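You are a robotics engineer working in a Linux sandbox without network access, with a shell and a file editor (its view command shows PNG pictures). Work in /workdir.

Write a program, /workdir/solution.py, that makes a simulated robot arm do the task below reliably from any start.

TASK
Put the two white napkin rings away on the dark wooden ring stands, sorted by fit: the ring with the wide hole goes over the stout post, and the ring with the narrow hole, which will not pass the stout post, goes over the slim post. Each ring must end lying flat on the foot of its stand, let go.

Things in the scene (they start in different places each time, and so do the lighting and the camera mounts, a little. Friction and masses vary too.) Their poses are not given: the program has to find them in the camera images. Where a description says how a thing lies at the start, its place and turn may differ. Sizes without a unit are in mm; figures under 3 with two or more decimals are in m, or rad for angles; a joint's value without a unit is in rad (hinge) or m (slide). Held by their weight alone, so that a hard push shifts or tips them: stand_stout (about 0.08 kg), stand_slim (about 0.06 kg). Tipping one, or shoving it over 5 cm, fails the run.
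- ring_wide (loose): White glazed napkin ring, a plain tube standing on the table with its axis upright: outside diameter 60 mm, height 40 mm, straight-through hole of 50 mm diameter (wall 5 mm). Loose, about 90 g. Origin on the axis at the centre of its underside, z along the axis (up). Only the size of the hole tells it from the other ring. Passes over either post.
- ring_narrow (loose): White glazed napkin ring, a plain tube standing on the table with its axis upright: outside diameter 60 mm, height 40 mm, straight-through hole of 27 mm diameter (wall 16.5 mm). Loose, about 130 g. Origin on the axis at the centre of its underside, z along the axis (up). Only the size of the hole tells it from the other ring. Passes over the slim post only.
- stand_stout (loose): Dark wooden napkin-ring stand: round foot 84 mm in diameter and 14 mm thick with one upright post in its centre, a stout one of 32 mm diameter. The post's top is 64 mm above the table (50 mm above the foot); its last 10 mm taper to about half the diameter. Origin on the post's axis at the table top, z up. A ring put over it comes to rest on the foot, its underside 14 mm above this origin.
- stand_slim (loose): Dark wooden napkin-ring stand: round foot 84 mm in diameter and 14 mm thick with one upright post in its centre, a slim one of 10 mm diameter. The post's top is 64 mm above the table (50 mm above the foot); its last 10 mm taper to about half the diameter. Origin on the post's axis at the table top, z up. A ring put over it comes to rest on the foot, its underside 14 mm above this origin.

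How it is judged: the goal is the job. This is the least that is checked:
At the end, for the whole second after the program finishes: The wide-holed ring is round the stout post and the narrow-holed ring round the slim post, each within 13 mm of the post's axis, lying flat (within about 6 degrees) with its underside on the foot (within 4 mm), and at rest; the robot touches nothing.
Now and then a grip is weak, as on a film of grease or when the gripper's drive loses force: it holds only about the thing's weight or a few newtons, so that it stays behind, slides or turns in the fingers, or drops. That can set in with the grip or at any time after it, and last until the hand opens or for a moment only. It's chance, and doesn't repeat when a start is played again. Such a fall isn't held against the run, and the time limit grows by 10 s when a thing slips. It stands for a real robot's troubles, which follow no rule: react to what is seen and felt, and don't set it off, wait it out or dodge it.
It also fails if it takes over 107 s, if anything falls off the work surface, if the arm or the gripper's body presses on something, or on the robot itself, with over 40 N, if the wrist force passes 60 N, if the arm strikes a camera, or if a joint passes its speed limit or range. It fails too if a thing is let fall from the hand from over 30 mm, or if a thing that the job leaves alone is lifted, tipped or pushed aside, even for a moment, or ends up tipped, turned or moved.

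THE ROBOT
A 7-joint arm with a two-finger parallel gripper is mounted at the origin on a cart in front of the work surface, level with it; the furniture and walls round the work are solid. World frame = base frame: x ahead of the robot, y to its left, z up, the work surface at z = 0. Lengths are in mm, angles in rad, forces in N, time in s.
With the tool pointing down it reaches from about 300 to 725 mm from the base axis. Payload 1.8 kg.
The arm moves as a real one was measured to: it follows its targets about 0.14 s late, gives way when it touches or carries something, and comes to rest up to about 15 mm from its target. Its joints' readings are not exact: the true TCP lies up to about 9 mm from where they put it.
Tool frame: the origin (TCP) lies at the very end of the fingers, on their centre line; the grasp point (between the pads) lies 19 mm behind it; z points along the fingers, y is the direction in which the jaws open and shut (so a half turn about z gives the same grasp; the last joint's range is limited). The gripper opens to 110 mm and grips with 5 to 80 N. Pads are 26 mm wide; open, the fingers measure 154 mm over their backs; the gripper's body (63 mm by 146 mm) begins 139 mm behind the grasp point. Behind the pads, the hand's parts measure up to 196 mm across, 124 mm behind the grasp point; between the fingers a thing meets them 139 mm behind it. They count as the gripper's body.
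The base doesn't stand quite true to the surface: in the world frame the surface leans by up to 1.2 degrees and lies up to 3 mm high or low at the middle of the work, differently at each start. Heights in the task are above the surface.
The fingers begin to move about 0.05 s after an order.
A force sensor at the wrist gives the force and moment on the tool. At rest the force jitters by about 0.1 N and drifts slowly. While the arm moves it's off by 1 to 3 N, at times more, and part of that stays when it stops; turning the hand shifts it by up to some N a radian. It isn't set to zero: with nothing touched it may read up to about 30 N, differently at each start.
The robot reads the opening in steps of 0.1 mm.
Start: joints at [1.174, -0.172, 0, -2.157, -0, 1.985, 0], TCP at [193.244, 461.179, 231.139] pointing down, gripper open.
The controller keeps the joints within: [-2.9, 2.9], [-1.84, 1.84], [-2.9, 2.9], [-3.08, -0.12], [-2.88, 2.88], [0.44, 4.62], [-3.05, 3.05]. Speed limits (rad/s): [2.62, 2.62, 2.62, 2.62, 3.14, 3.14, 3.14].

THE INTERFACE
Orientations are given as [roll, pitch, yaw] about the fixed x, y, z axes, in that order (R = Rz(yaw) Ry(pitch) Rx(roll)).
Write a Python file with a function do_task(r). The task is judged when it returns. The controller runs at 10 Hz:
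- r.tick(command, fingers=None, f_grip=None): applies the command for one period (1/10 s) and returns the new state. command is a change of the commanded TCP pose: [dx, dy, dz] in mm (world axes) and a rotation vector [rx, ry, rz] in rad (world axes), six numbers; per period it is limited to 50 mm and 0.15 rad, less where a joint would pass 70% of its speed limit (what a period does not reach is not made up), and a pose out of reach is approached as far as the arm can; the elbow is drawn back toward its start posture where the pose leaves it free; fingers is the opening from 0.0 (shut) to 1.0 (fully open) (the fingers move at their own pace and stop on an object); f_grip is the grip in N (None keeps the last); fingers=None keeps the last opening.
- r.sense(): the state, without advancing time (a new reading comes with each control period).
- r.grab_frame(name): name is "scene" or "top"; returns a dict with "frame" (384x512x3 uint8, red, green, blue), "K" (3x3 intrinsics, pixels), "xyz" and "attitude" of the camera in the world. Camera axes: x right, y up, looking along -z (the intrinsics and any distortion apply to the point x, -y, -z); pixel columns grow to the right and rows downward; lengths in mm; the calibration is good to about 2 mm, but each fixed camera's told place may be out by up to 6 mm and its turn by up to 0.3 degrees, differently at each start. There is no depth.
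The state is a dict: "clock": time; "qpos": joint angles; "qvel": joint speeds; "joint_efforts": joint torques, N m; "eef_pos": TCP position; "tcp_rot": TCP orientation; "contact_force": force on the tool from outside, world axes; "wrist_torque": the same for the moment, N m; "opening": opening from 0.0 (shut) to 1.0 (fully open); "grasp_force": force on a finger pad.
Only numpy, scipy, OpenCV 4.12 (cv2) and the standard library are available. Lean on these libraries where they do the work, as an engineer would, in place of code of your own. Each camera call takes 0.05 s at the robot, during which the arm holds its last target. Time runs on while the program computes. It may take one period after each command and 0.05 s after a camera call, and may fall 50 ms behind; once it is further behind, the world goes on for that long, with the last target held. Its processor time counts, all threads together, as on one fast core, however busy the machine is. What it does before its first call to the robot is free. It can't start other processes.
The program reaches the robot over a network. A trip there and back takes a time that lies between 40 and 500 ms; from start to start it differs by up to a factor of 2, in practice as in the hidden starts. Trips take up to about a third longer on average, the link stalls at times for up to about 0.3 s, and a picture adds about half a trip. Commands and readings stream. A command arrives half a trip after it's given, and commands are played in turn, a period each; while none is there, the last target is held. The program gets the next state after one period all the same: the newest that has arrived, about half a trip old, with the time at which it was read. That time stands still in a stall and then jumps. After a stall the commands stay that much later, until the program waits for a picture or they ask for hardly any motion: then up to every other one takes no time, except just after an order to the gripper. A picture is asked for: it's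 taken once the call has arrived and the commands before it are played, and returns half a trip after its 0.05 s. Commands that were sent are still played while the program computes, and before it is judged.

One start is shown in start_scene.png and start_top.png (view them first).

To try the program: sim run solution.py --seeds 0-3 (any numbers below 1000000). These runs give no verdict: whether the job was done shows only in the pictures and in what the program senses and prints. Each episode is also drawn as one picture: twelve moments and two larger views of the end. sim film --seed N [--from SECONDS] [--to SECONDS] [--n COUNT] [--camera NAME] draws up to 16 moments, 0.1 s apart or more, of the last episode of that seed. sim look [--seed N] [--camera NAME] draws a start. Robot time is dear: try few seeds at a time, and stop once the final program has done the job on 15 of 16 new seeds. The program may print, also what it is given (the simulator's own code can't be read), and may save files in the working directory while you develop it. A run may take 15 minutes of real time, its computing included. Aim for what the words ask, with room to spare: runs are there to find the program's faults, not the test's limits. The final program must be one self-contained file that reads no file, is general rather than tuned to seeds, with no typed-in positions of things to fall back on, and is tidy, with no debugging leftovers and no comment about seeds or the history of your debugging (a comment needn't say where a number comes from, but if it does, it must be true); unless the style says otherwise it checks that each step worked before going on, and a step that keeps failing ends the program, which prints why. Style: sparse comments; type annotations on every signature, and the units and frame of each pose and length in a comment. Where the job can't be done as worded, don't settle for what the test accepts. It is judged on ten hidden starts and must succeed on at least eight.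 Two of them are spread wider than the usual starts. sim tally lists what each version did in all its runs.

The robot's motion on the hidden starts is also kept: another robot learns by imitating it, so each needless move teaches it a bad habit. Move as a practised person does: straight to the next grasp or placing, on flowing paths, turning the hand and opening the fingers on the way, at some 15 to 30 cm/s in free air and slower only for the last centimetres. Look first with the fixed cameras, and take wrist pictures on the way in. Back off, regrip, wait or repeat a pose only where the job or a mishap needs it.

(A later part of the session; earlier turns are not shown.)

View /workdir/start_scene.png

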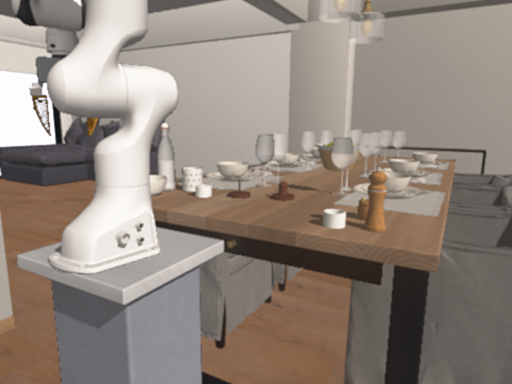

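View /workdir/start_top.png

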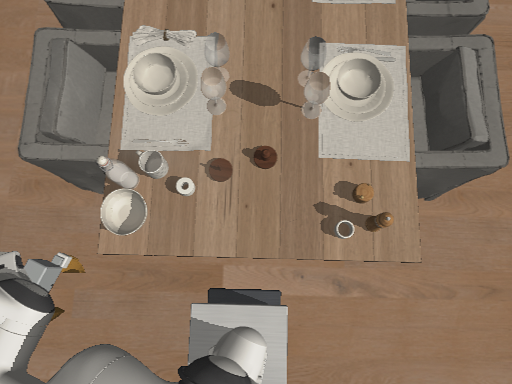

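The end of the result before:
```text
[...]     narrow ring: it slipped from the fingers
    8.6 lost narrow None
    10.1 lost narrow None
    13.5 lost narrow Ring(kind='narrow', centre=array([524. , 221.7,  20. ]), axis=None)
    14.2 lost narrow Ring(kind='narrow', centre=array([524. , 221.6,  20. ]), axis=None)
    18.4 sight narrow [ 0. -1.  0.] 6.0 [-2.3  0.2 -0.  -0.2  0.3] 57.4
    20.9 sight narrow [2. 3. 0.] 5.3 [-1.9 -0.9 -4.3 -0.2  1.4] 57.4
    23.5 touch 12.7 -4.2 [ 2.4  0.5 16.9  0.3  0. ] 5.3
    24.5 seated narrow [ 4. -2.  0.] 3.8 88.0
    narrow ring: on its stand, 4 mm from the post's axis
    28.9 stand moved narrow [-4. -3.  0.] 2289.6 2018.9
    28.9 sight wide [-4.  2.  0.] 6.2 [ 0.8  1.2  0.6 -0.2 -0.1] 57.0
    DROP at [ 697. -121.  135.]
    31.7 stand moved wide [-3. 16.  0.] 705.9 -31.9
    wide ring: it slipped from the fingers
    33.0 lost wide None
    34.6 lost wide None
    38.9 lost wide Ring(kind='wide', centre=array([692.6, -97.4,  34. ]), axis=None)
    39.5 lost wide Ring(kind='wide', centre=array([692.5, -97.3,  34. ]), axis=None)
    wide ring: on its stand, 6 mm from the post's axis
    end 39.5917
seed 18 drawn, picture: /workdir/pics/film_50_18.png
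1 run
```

```bash
cd /workdir; python3 -c "
import cv2,numpy as np
o=[]
for f in ('film_49_11','film_50_18'):
    im=cv2.imread(f'pics/{f}.png');o.append(np.hstack([cv2.resize(im[790:960,200:440],None,fx=3,fy=3,interpolation=cv2.INTER_CUBIC),cv2.resize(im[800:970,800:1040],None,fx=3,fy=3,interpolation=cv2.INTER_CUBIC)]))
cv2.imwrite('pics/z.png',np.vstack(o))"
```

View /workdir/pics/z.png

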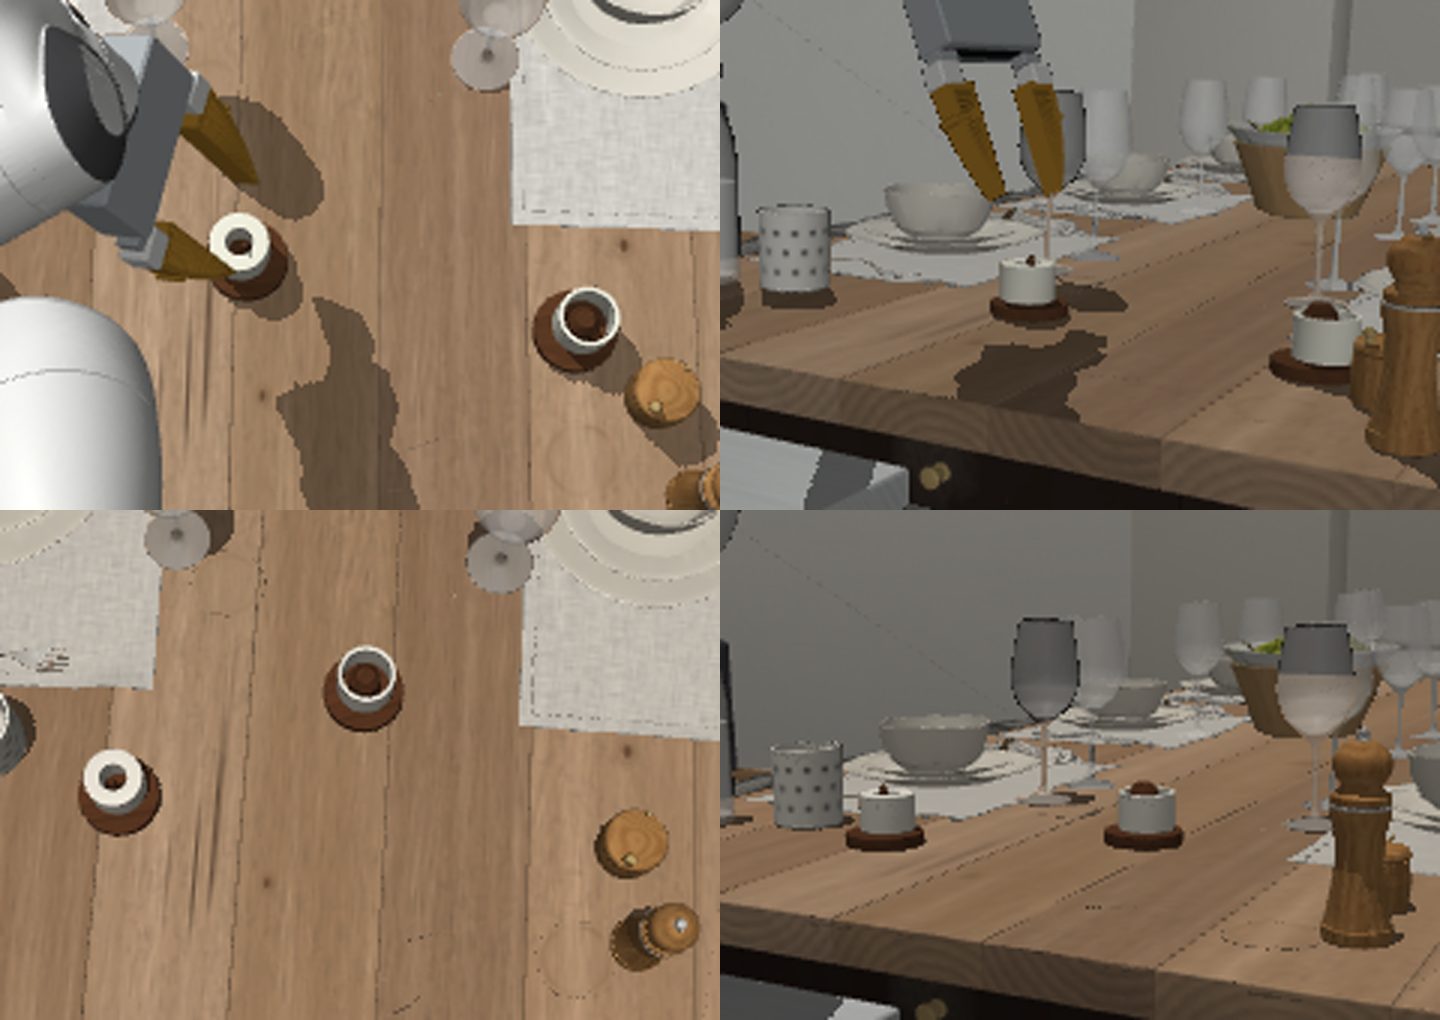

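```bash
cd /workdir; grep -n "trace_log\|pickle\|seed" solution.py; sim run solution.py --seeds 1000-1007
```

```text
seed 1000: ran (23.96 s, 0.44 s of it while the program computed)
  peaks (forces smoothed over 0.04 s; joint_speed as a share of its limit): {'wrist_N': 8.47, 'joint_speed': 0.21}
  printed:
    narrow ring: on its stand, 2 mm from the post's axis
    wide ring: on its stand, 6 mm from the post's axis
seed 1001: ran (23.7 s, 0.55 s of it while the program computed)
  peaks (forces smoothed over 0.04 s; joint_speed as a share of its limit): {'wrist_N': 6.89, 'joint_speed': 0.27}
  printed:
    wide ring: on its stand, 2 mm from the post's axis
    narrow ring: on its stand, 2 mm from the post's axis
seed 1002: ran (26.48 s, 0.55 s of it while the program computed)
  peaks (forces smoothed over 0.04 s; joint_speed as a share of its limit): {'wrist_N': 7.54, 'joint_speed': 0.2}
  printed:
    narrow ring: on its stand, 1 mm from the post's axis
    wide ring: on its stand, 1 mm from the post's axis
seed 1003: ran (23.65 s, 0.4 s of it while the program computed)
  peaks (forces smoothed over 0.04 s; joint_speed as a share of its limit): {'wrist_N': 7.62, 'joint_speed': 0.22}
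  printed:
    wide ring: on its stand, 2 mm from the post's axis
    narrow ring: on its stand, 4 mm from the post's axis
seed 1004: ran (22.98 s, 0.48 s of it while the program computed)
  peaks (forces smoothed over 0.04 s; joint_speed as a share of its limit): {'wrist_N': 9.27, 'joint_speed': 0.3}
  printed:
    wide ring: on its stand, 3 mm from the post's axis
    narrow ring: on its stand, 7 mm from the post's axis
seed 1005: ran (24.17 s, 0.49 s of it while the program computed)
  peaks (forces smoothed over 0.04 s; joint_speed as a share of its limit): {'wrist_N': 7.86, 'joint_speed': 0.24}
  printed:
    wide ring: on its stand, 4 mm from the post's axis
    narrow ring: on its stand, 4 mm from the post's axis
seed 1006: ran (23.17 s, 0.49 s of it while the program computed)
  peaks (forces smoothed over 0.04 s; joint_speed as a share of its limit): {'wrist_N': 8.47, 'joint_speed': 0.3}
  printed:
    narrow ring: on its stand, 3 mm from the post's axis
    wide ring: on its stand, 8 mm from the post's axis
seed 1007: ran (22.05 s, 0.44 s of it while the program computed)
  peaks (forces smoothed over 0.04 s; joint_speed as a share of its limit): {'wrist_N': 9.15, 'joint_speed': 0.23}
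  printed:
    narrow ring: on its stand, 2 mm from the post's axis
    wide ring: on its stand, 5 mm from the post's axis
seed 1000 drawn, picture: /workdir/pics/film_58_1000.png
seed 1001 drawn, picture: /workdir/pics/film_58_1001.png
seed 1002 drawn, picture: /workdir/pics/film_58_1002.png
seed 1003 drawn, picture: /workdir/pics/film_58_1003.png
seed 1004 drawn, picture: /workdir/pics/film_58_1004.png
seed 1005 drawn, picture: /workdir/pics/film_58_1005.png
seed 1006 drawn, picture: /workdir/pics/film_58_1006.png
seed 1007 drawn, picture: /workdir/pics/film_58_1007.png
8 run
```

```bash
cd /workdir; sim run solution.py --seeds 1008-1015 | grep -v drawn; cat > dev/end.py <<'E'
import cv2,numpy as np,glob
for k in range(2):
    o=[]
    for s in range(1000+8*k,1008+8*k):
        im=cv2.imread(glob.glob(f'pics/film_*_{s}.png')[-1])
        a=cv2.resize(im[770:990,100:500],None,fx=1.1,fy=1.1,interpolation=cv2.INTER_CUBIC);b=cv2.resize(im[825:946,775:1055],None,fx=2,fy=2,interpolation=cv2.INTER_CUBIC)
        t=np.hstack([a,b]);cv2.putText(t,str(s),(3,15),0,.5,(0,0,255));o.append(t)
    cv2.imwrite(f'pics/end{k}.png',np.vstack([np.hstack(o[i*2:i*2+2]) for i in range(4)]))
E
python3 dev/end.py
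```

View /workdir/pics/end0.png

View /workdir/pics/end1.png

```text
seed 1008: ran (22.47 s, 0.57 s of it while the program computed)
  peaks (forces smoothed over 0.04 s; joint_speed as a share of its limit): {'wrist_N': 6.95, 'joint_speed': 0.24}
  printed:
    narrow ring: on its stand, 1 mm from the post's axis
    wide ring: on its stand, 2 mm from the post's axis
seed 1009: ran (21.55 s, 0.57 s of it while the program computed)
  peaks (forces smoothed over 0.04 s; joint_speed as a share of its limit): {'wrist_N': 5.6, 'joint_speed': 0.23}
  printed:
    wide ring: on its stand, 2 mm from the post's axis
    narrow ring: on its stand, 3 mm from the post's axis
seed 1010: ran (24.0 s, 0.58 s of it while the program computed)
  peaks (forces smoothed over 0.04 s; joint_speed as a share of its limit): {'wrist_N': 7.24, 'joint_speed': 0.2}
  printed:
    narrow ring: on its stand, 2 mm from the post's axis
    wide ring: on its stand, 4 mm from the post's axis
seed 1011: ran (23.14 s, 0.53 s of it while the program computed)
  peaks (forces smoothed over 0.04 s; joint_speed as a share of its limit): {'wrist_N': 8.6, 'joint_speed': 0.35}
  printed:
    narrow ring: on its stand, 5 mm from the post's axis
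    wide ring: on its stand, 5 mm from the post's axis
seed 1012: ran (22.21 s, 0.44 s of it while the program computed)
  peaks (forces smoothed over 0.04 s; joint_speed as a share of its limit): {'wrist_N': 7.16, 'joint_speed': 0.21}
  printed:
    wide ring: on its stand, 6 mm from the post's axis
    narrow ring: on its stand, 3 mm from the post's axis
seed 1013: ran (22.17 s, 0.55 s of it while the program computed)
  peaks (forces smoothed over 0.04 s; joint_speed as a share of its limit): {'wrist_N': 7.05, 'joint_speed': 0.2}
  printed:
    wide ring: on its stand, 1 mm from the post's axis
    narrow ring: on its stand, 1 mm from the post's axis
seed 1014: ran (24.15 s, 0.64 s of it while the program computed)
  peaks (forces smoothed over 0.04 s; joint_speed as a share of its limit): {'wrist_N': 13.7, 'joint_speed': 0.17}
  printed:
    narrow ring: on its stand, 2 mm from the post's axis
    wide ring: on its stand, 8 mm from the post's axis
seed 1015: ran (27.52 s, 0.68 s of it while the program computed)
  peaks (forces smoothed over 0.04 s; joint_speed as a share of its limit): {'wrist_N': 9.63, 'joint_speed': 0.35}
  printed:
    narrow ring: on its stand, 7 mm from the post's axis
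    wide ring: on its stand, 6 mm from the post's axis
8 run
```

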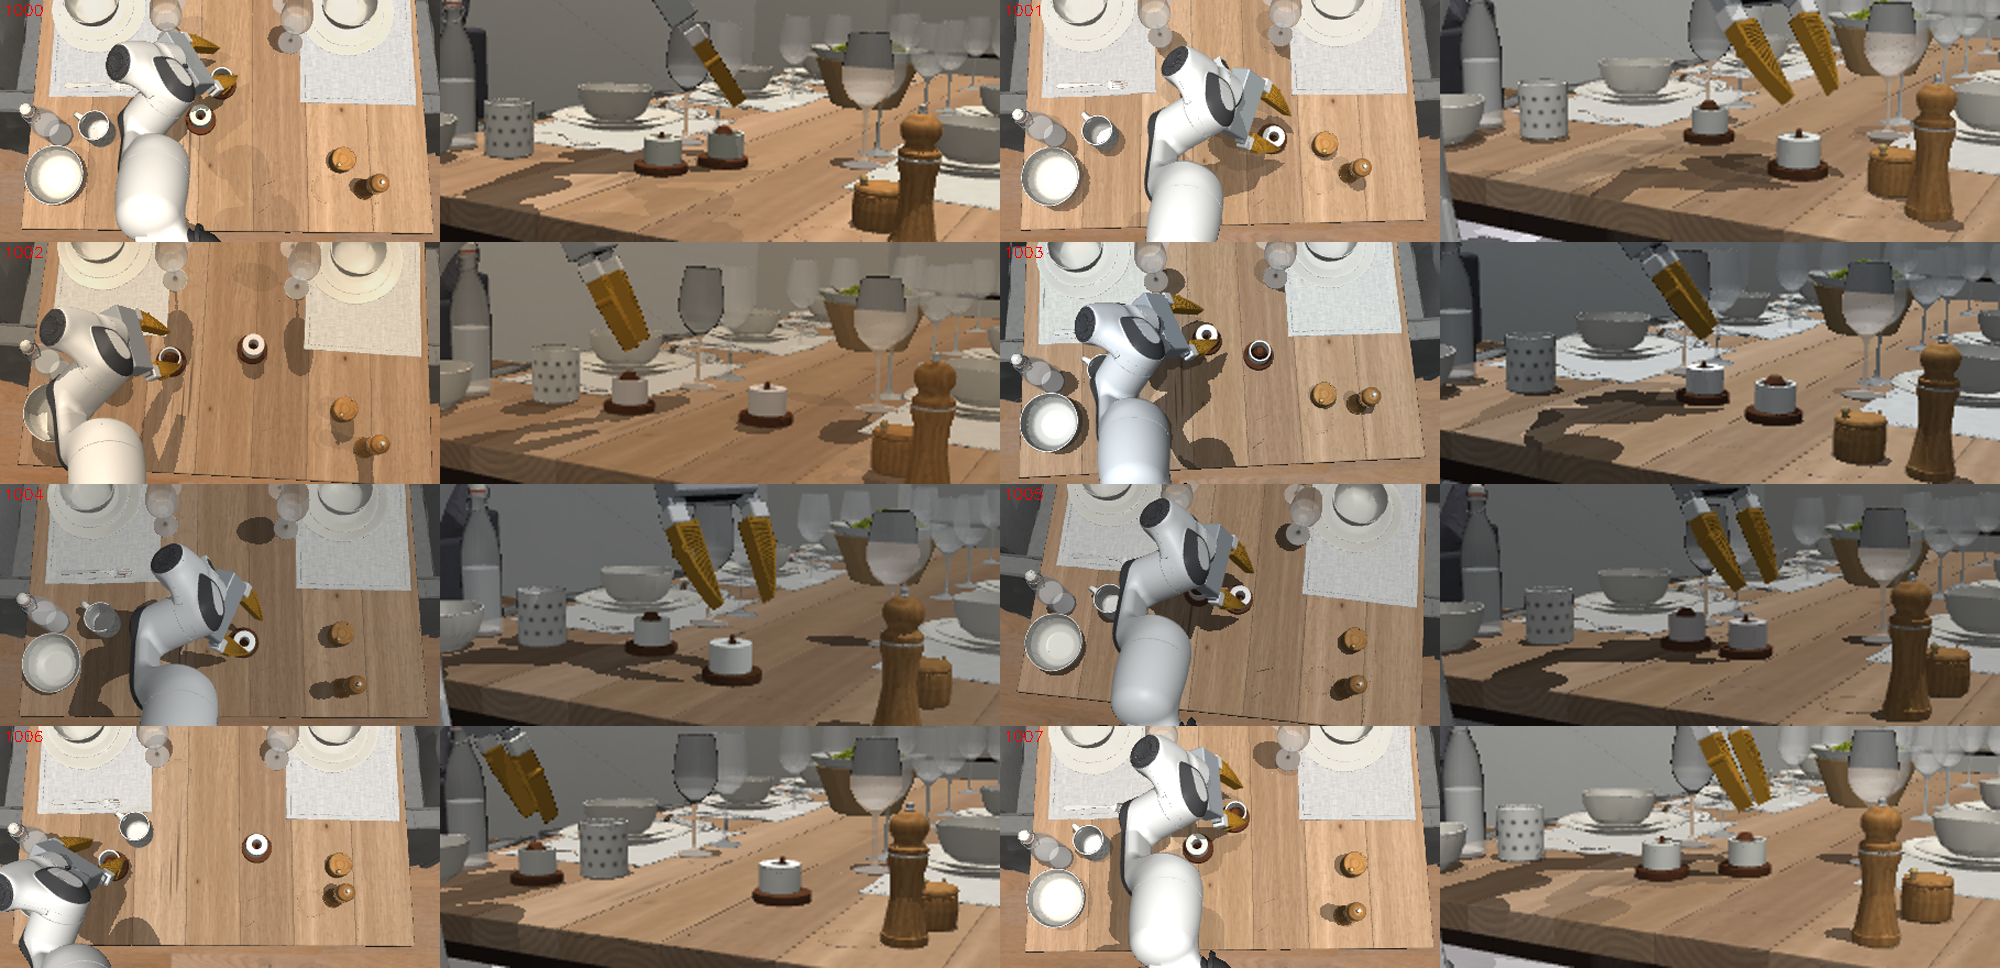

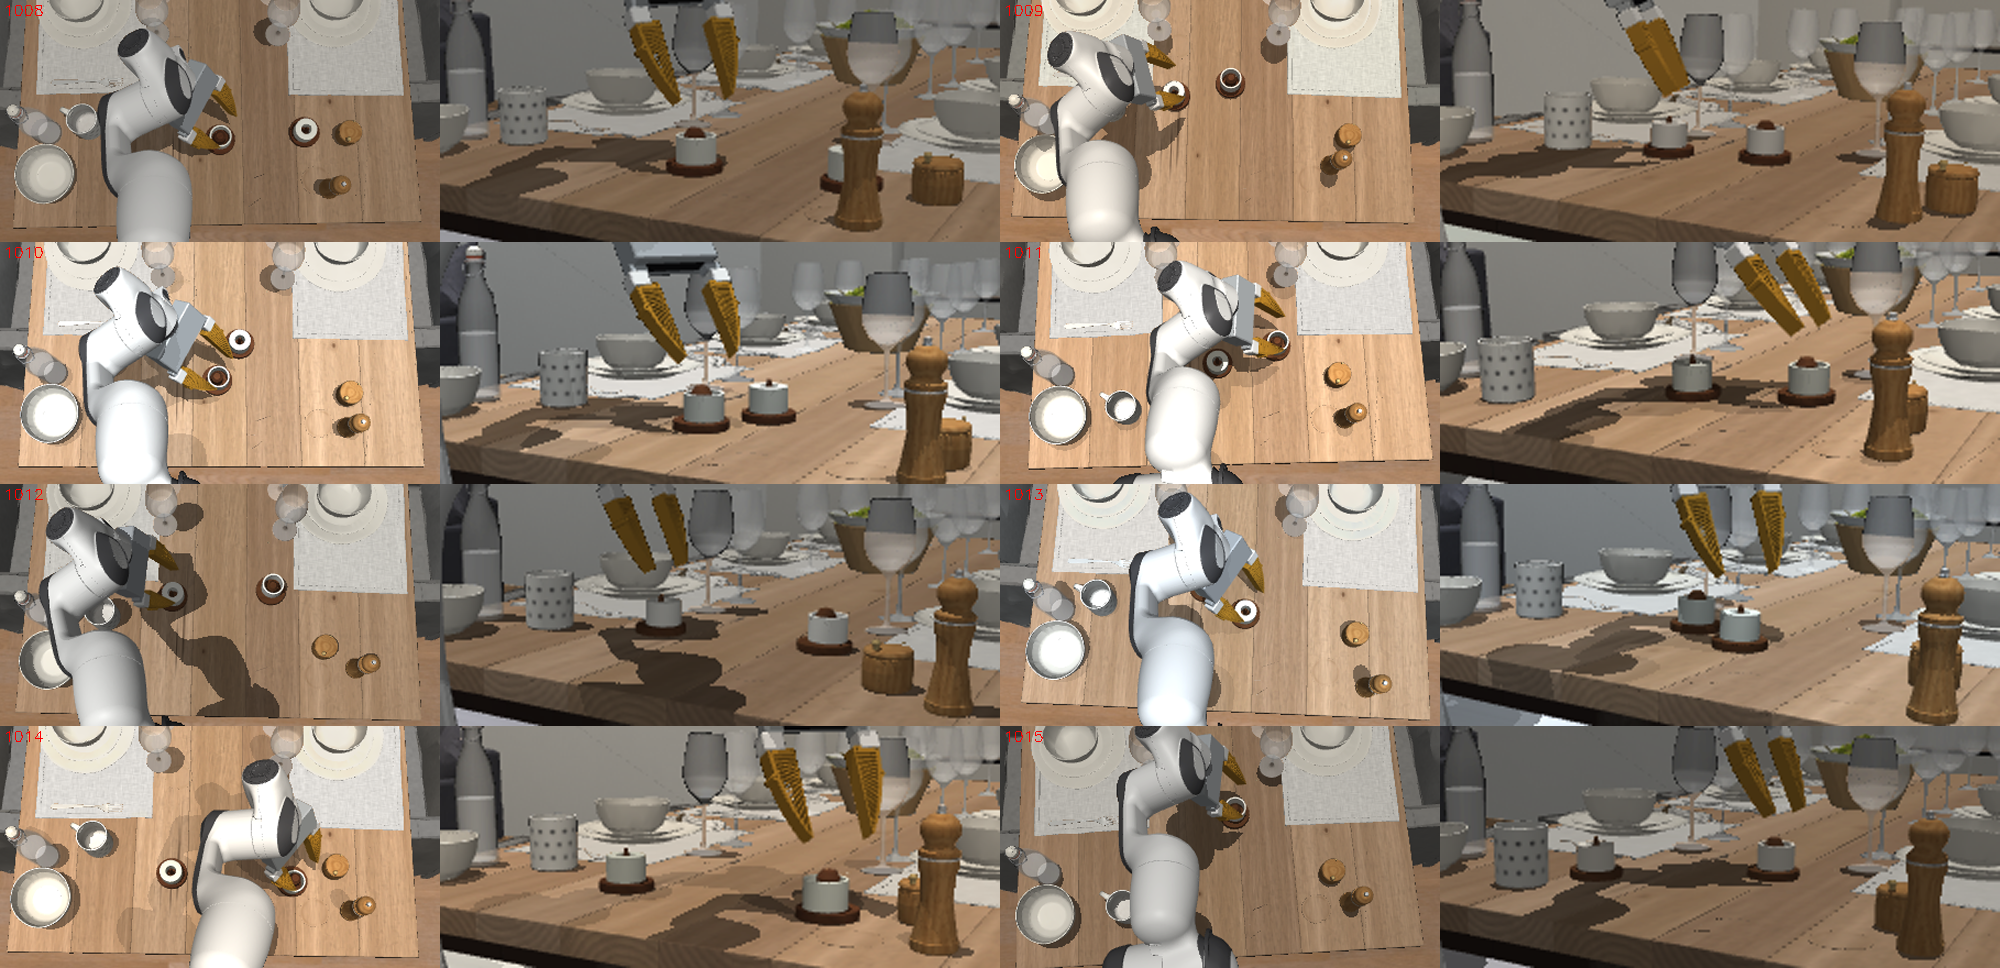

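```bash
cd /workdir; for s in $(seq 1000 1015); do f=$(sim film --seed $s --n 2 --camera scene | awk '{print $2}'); cp $f data/fl_$s.png; done; python3 -c "
import cv2,numpy as np
o=[]
for s in range(1000,1016):
    im=cv2.imread(f'data/fl_{s}.png');h,w=im.shape[:2];W=h*4//3
    a,b=im[:,:W],im[:,W:2*W]
    g=lambda x:cv2.cvtColor(x,cv2.COLOR_BGR2GRAY)
    t=np.dstack([g(a),g(a),g(b)])[int(h*.28):int(h*.66),int(W*.24):int(W*.85)]
    o.append(cv2.resize(t,(640,299),interpolation=cv2.INTER_CUBIC))
print(im.shape);o+=[o[0]*0]*2
cv2.imwrite('pics/z.png',np.vstack([np.hstack(o[i*3:i*3+3]) for i in range(6)]))"; sim tally | tail -8; wc -l solution.py
```

View /workdir/pics/z.png

```text
(450, 1200, 3)
version 5, dev/sol.py: 2 runs, on seeds 0-1; peak wrist force 6 N, highest fall 0 mm, largest shift of a thing to be left alone 0 mm
version 6, dev/sol.py: 4 runs, on seeds 14,21,23,33; peak wrist force 6 N, highest fall 0 mm, largest shift of a thing to be left alone 0 mm
version 7, dev/drop.py: 3 runs, on seeds 2,5-6; peak wrist force 13 N, highest fall 86 mm, largest shift of a thing to be left alone 0 mm
version 8, dev/sol.py: 4 runs, on seeds 55,77,183,193; peak wrist force 10 N, highest fall 0 mm, largest shift of a thing to be left alone 0 mm
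version 9, dev/drop.py: 2 runs, on seeds 2,6; peak wrist force 7 N, highest fall 91 mm, largest shift of a thing to be left alone 0 mm
version 10, dev/jam.py: 1 runs, on seeds 9; peak wrist force 12 N, highest fall 0 mm, largest shift of a thing to be left alone 0 mm
version 11, dev/drop.py: 2 runs, on seeds 11,18; peak wrist force 8 N, highest fall 88 mm, largest shift of a thing to be left alone 0 mm
version 12, solution.py as it stands: 16 runs, on seeds 1000-1015; peak wrist force 14 N, highest fall 0 mm, largest shift of a thing to be left alone 0 mm
888 solution.py
```

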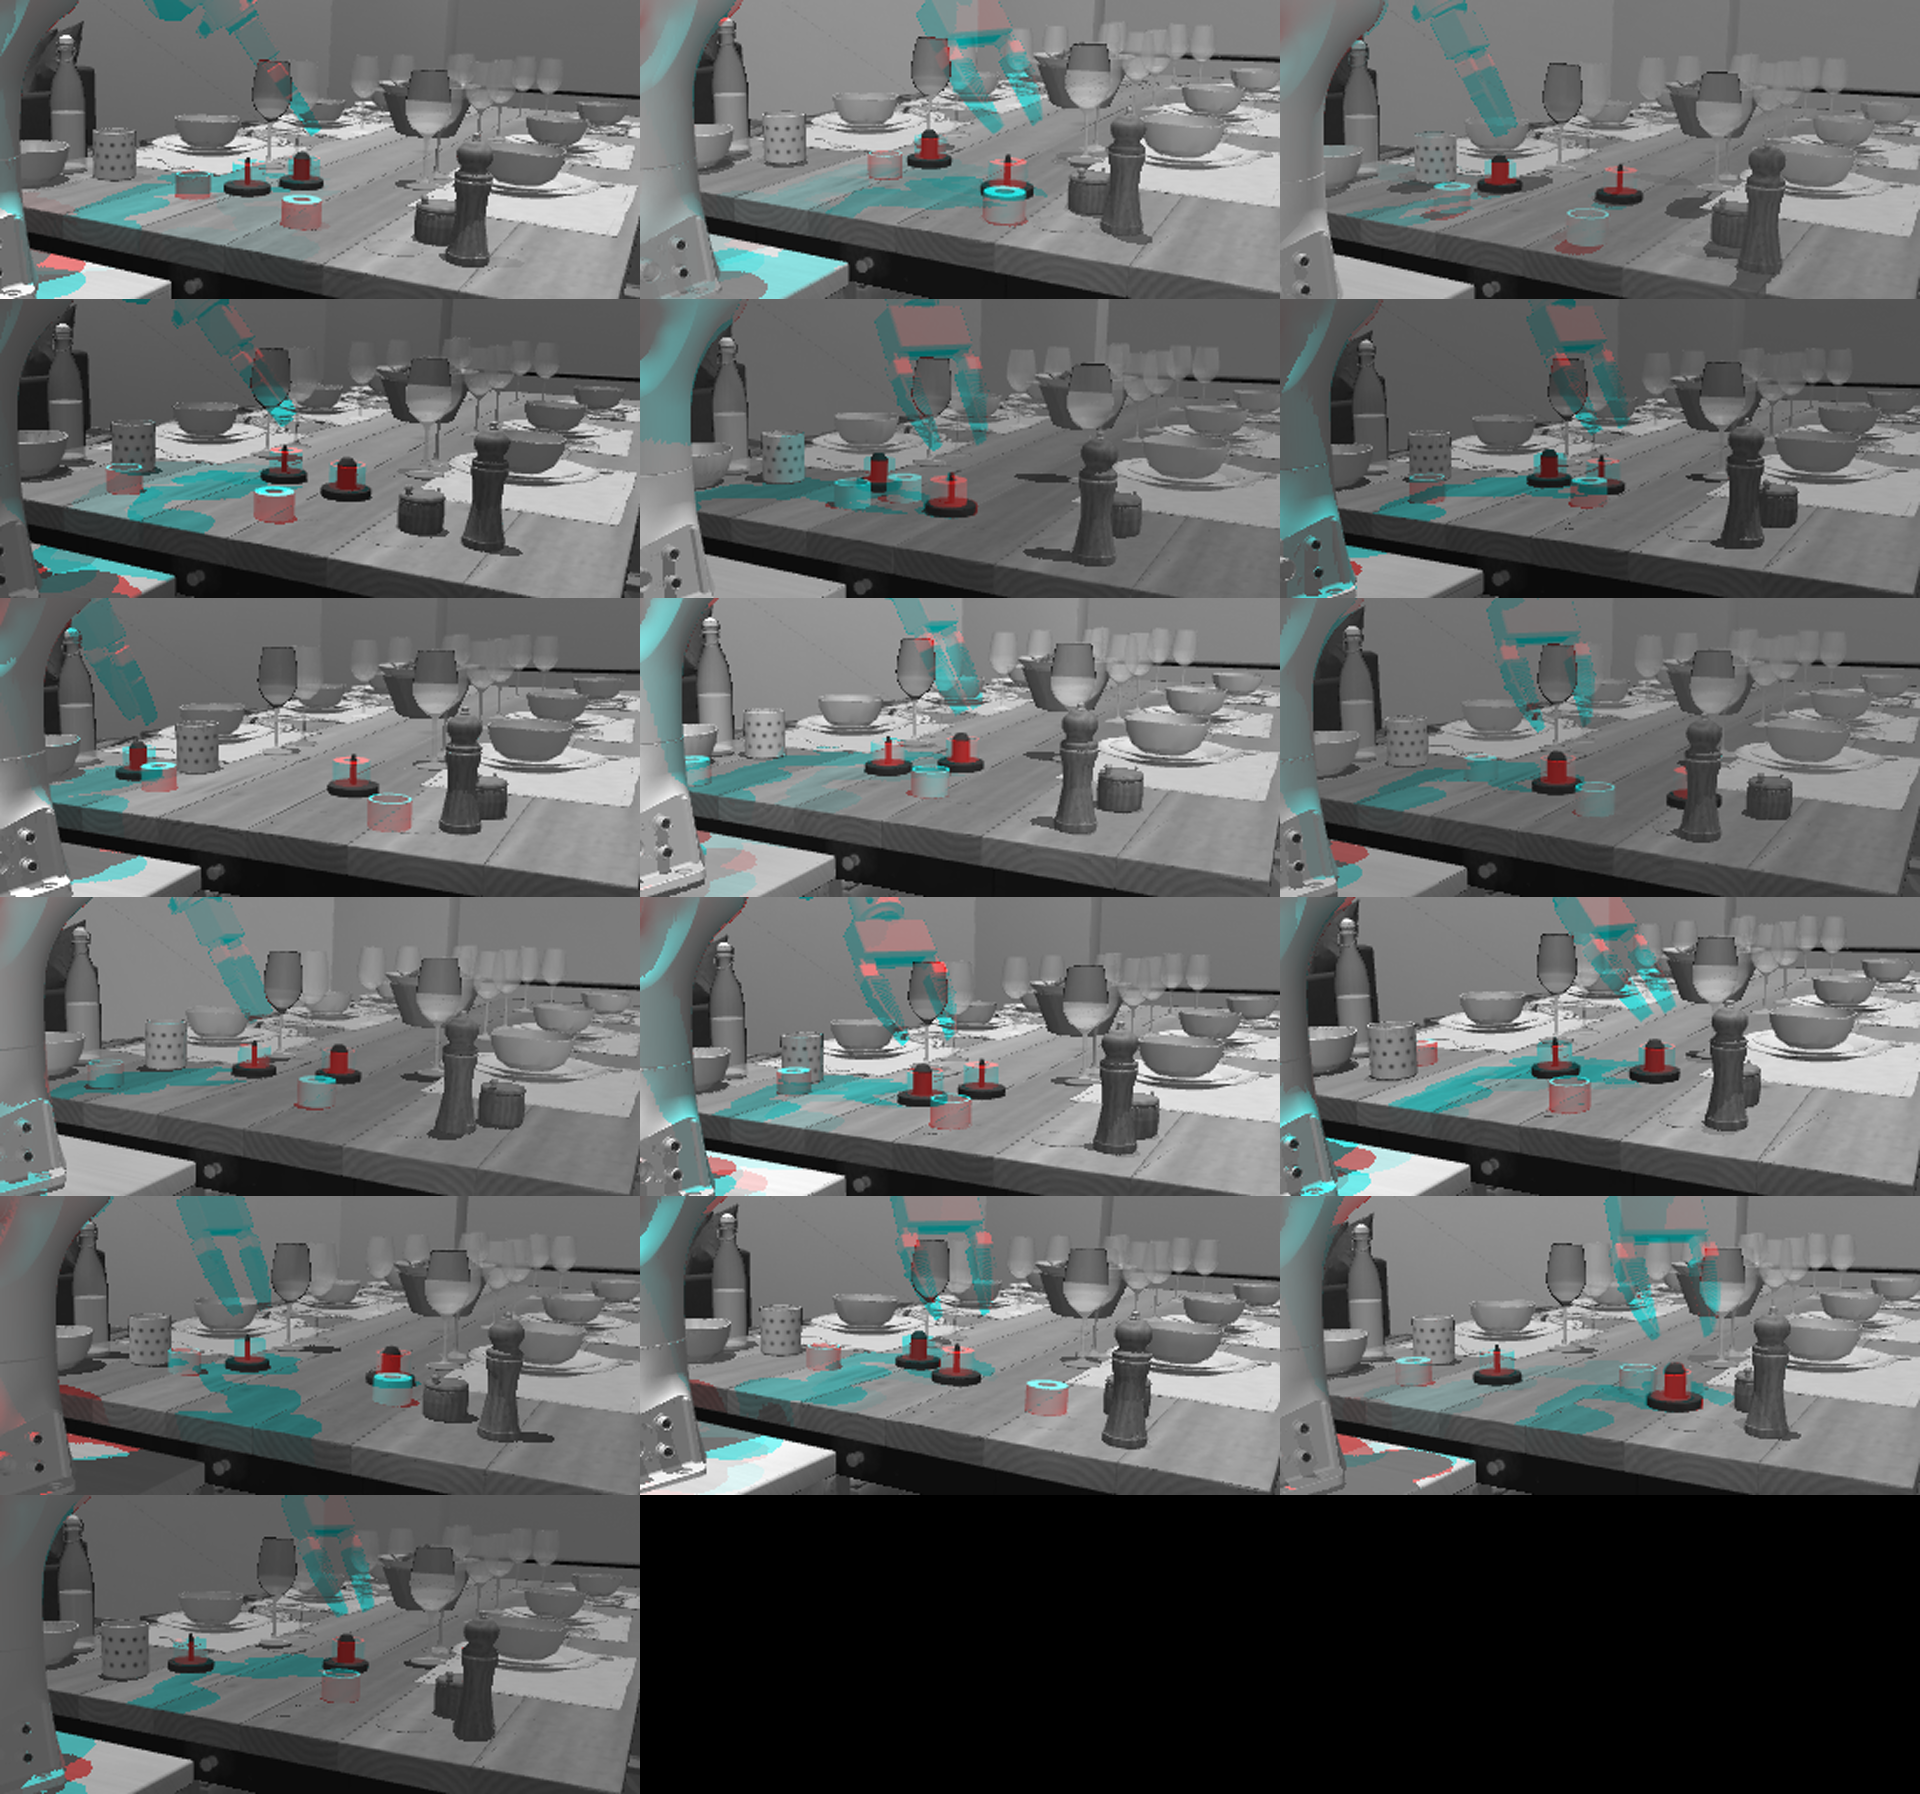

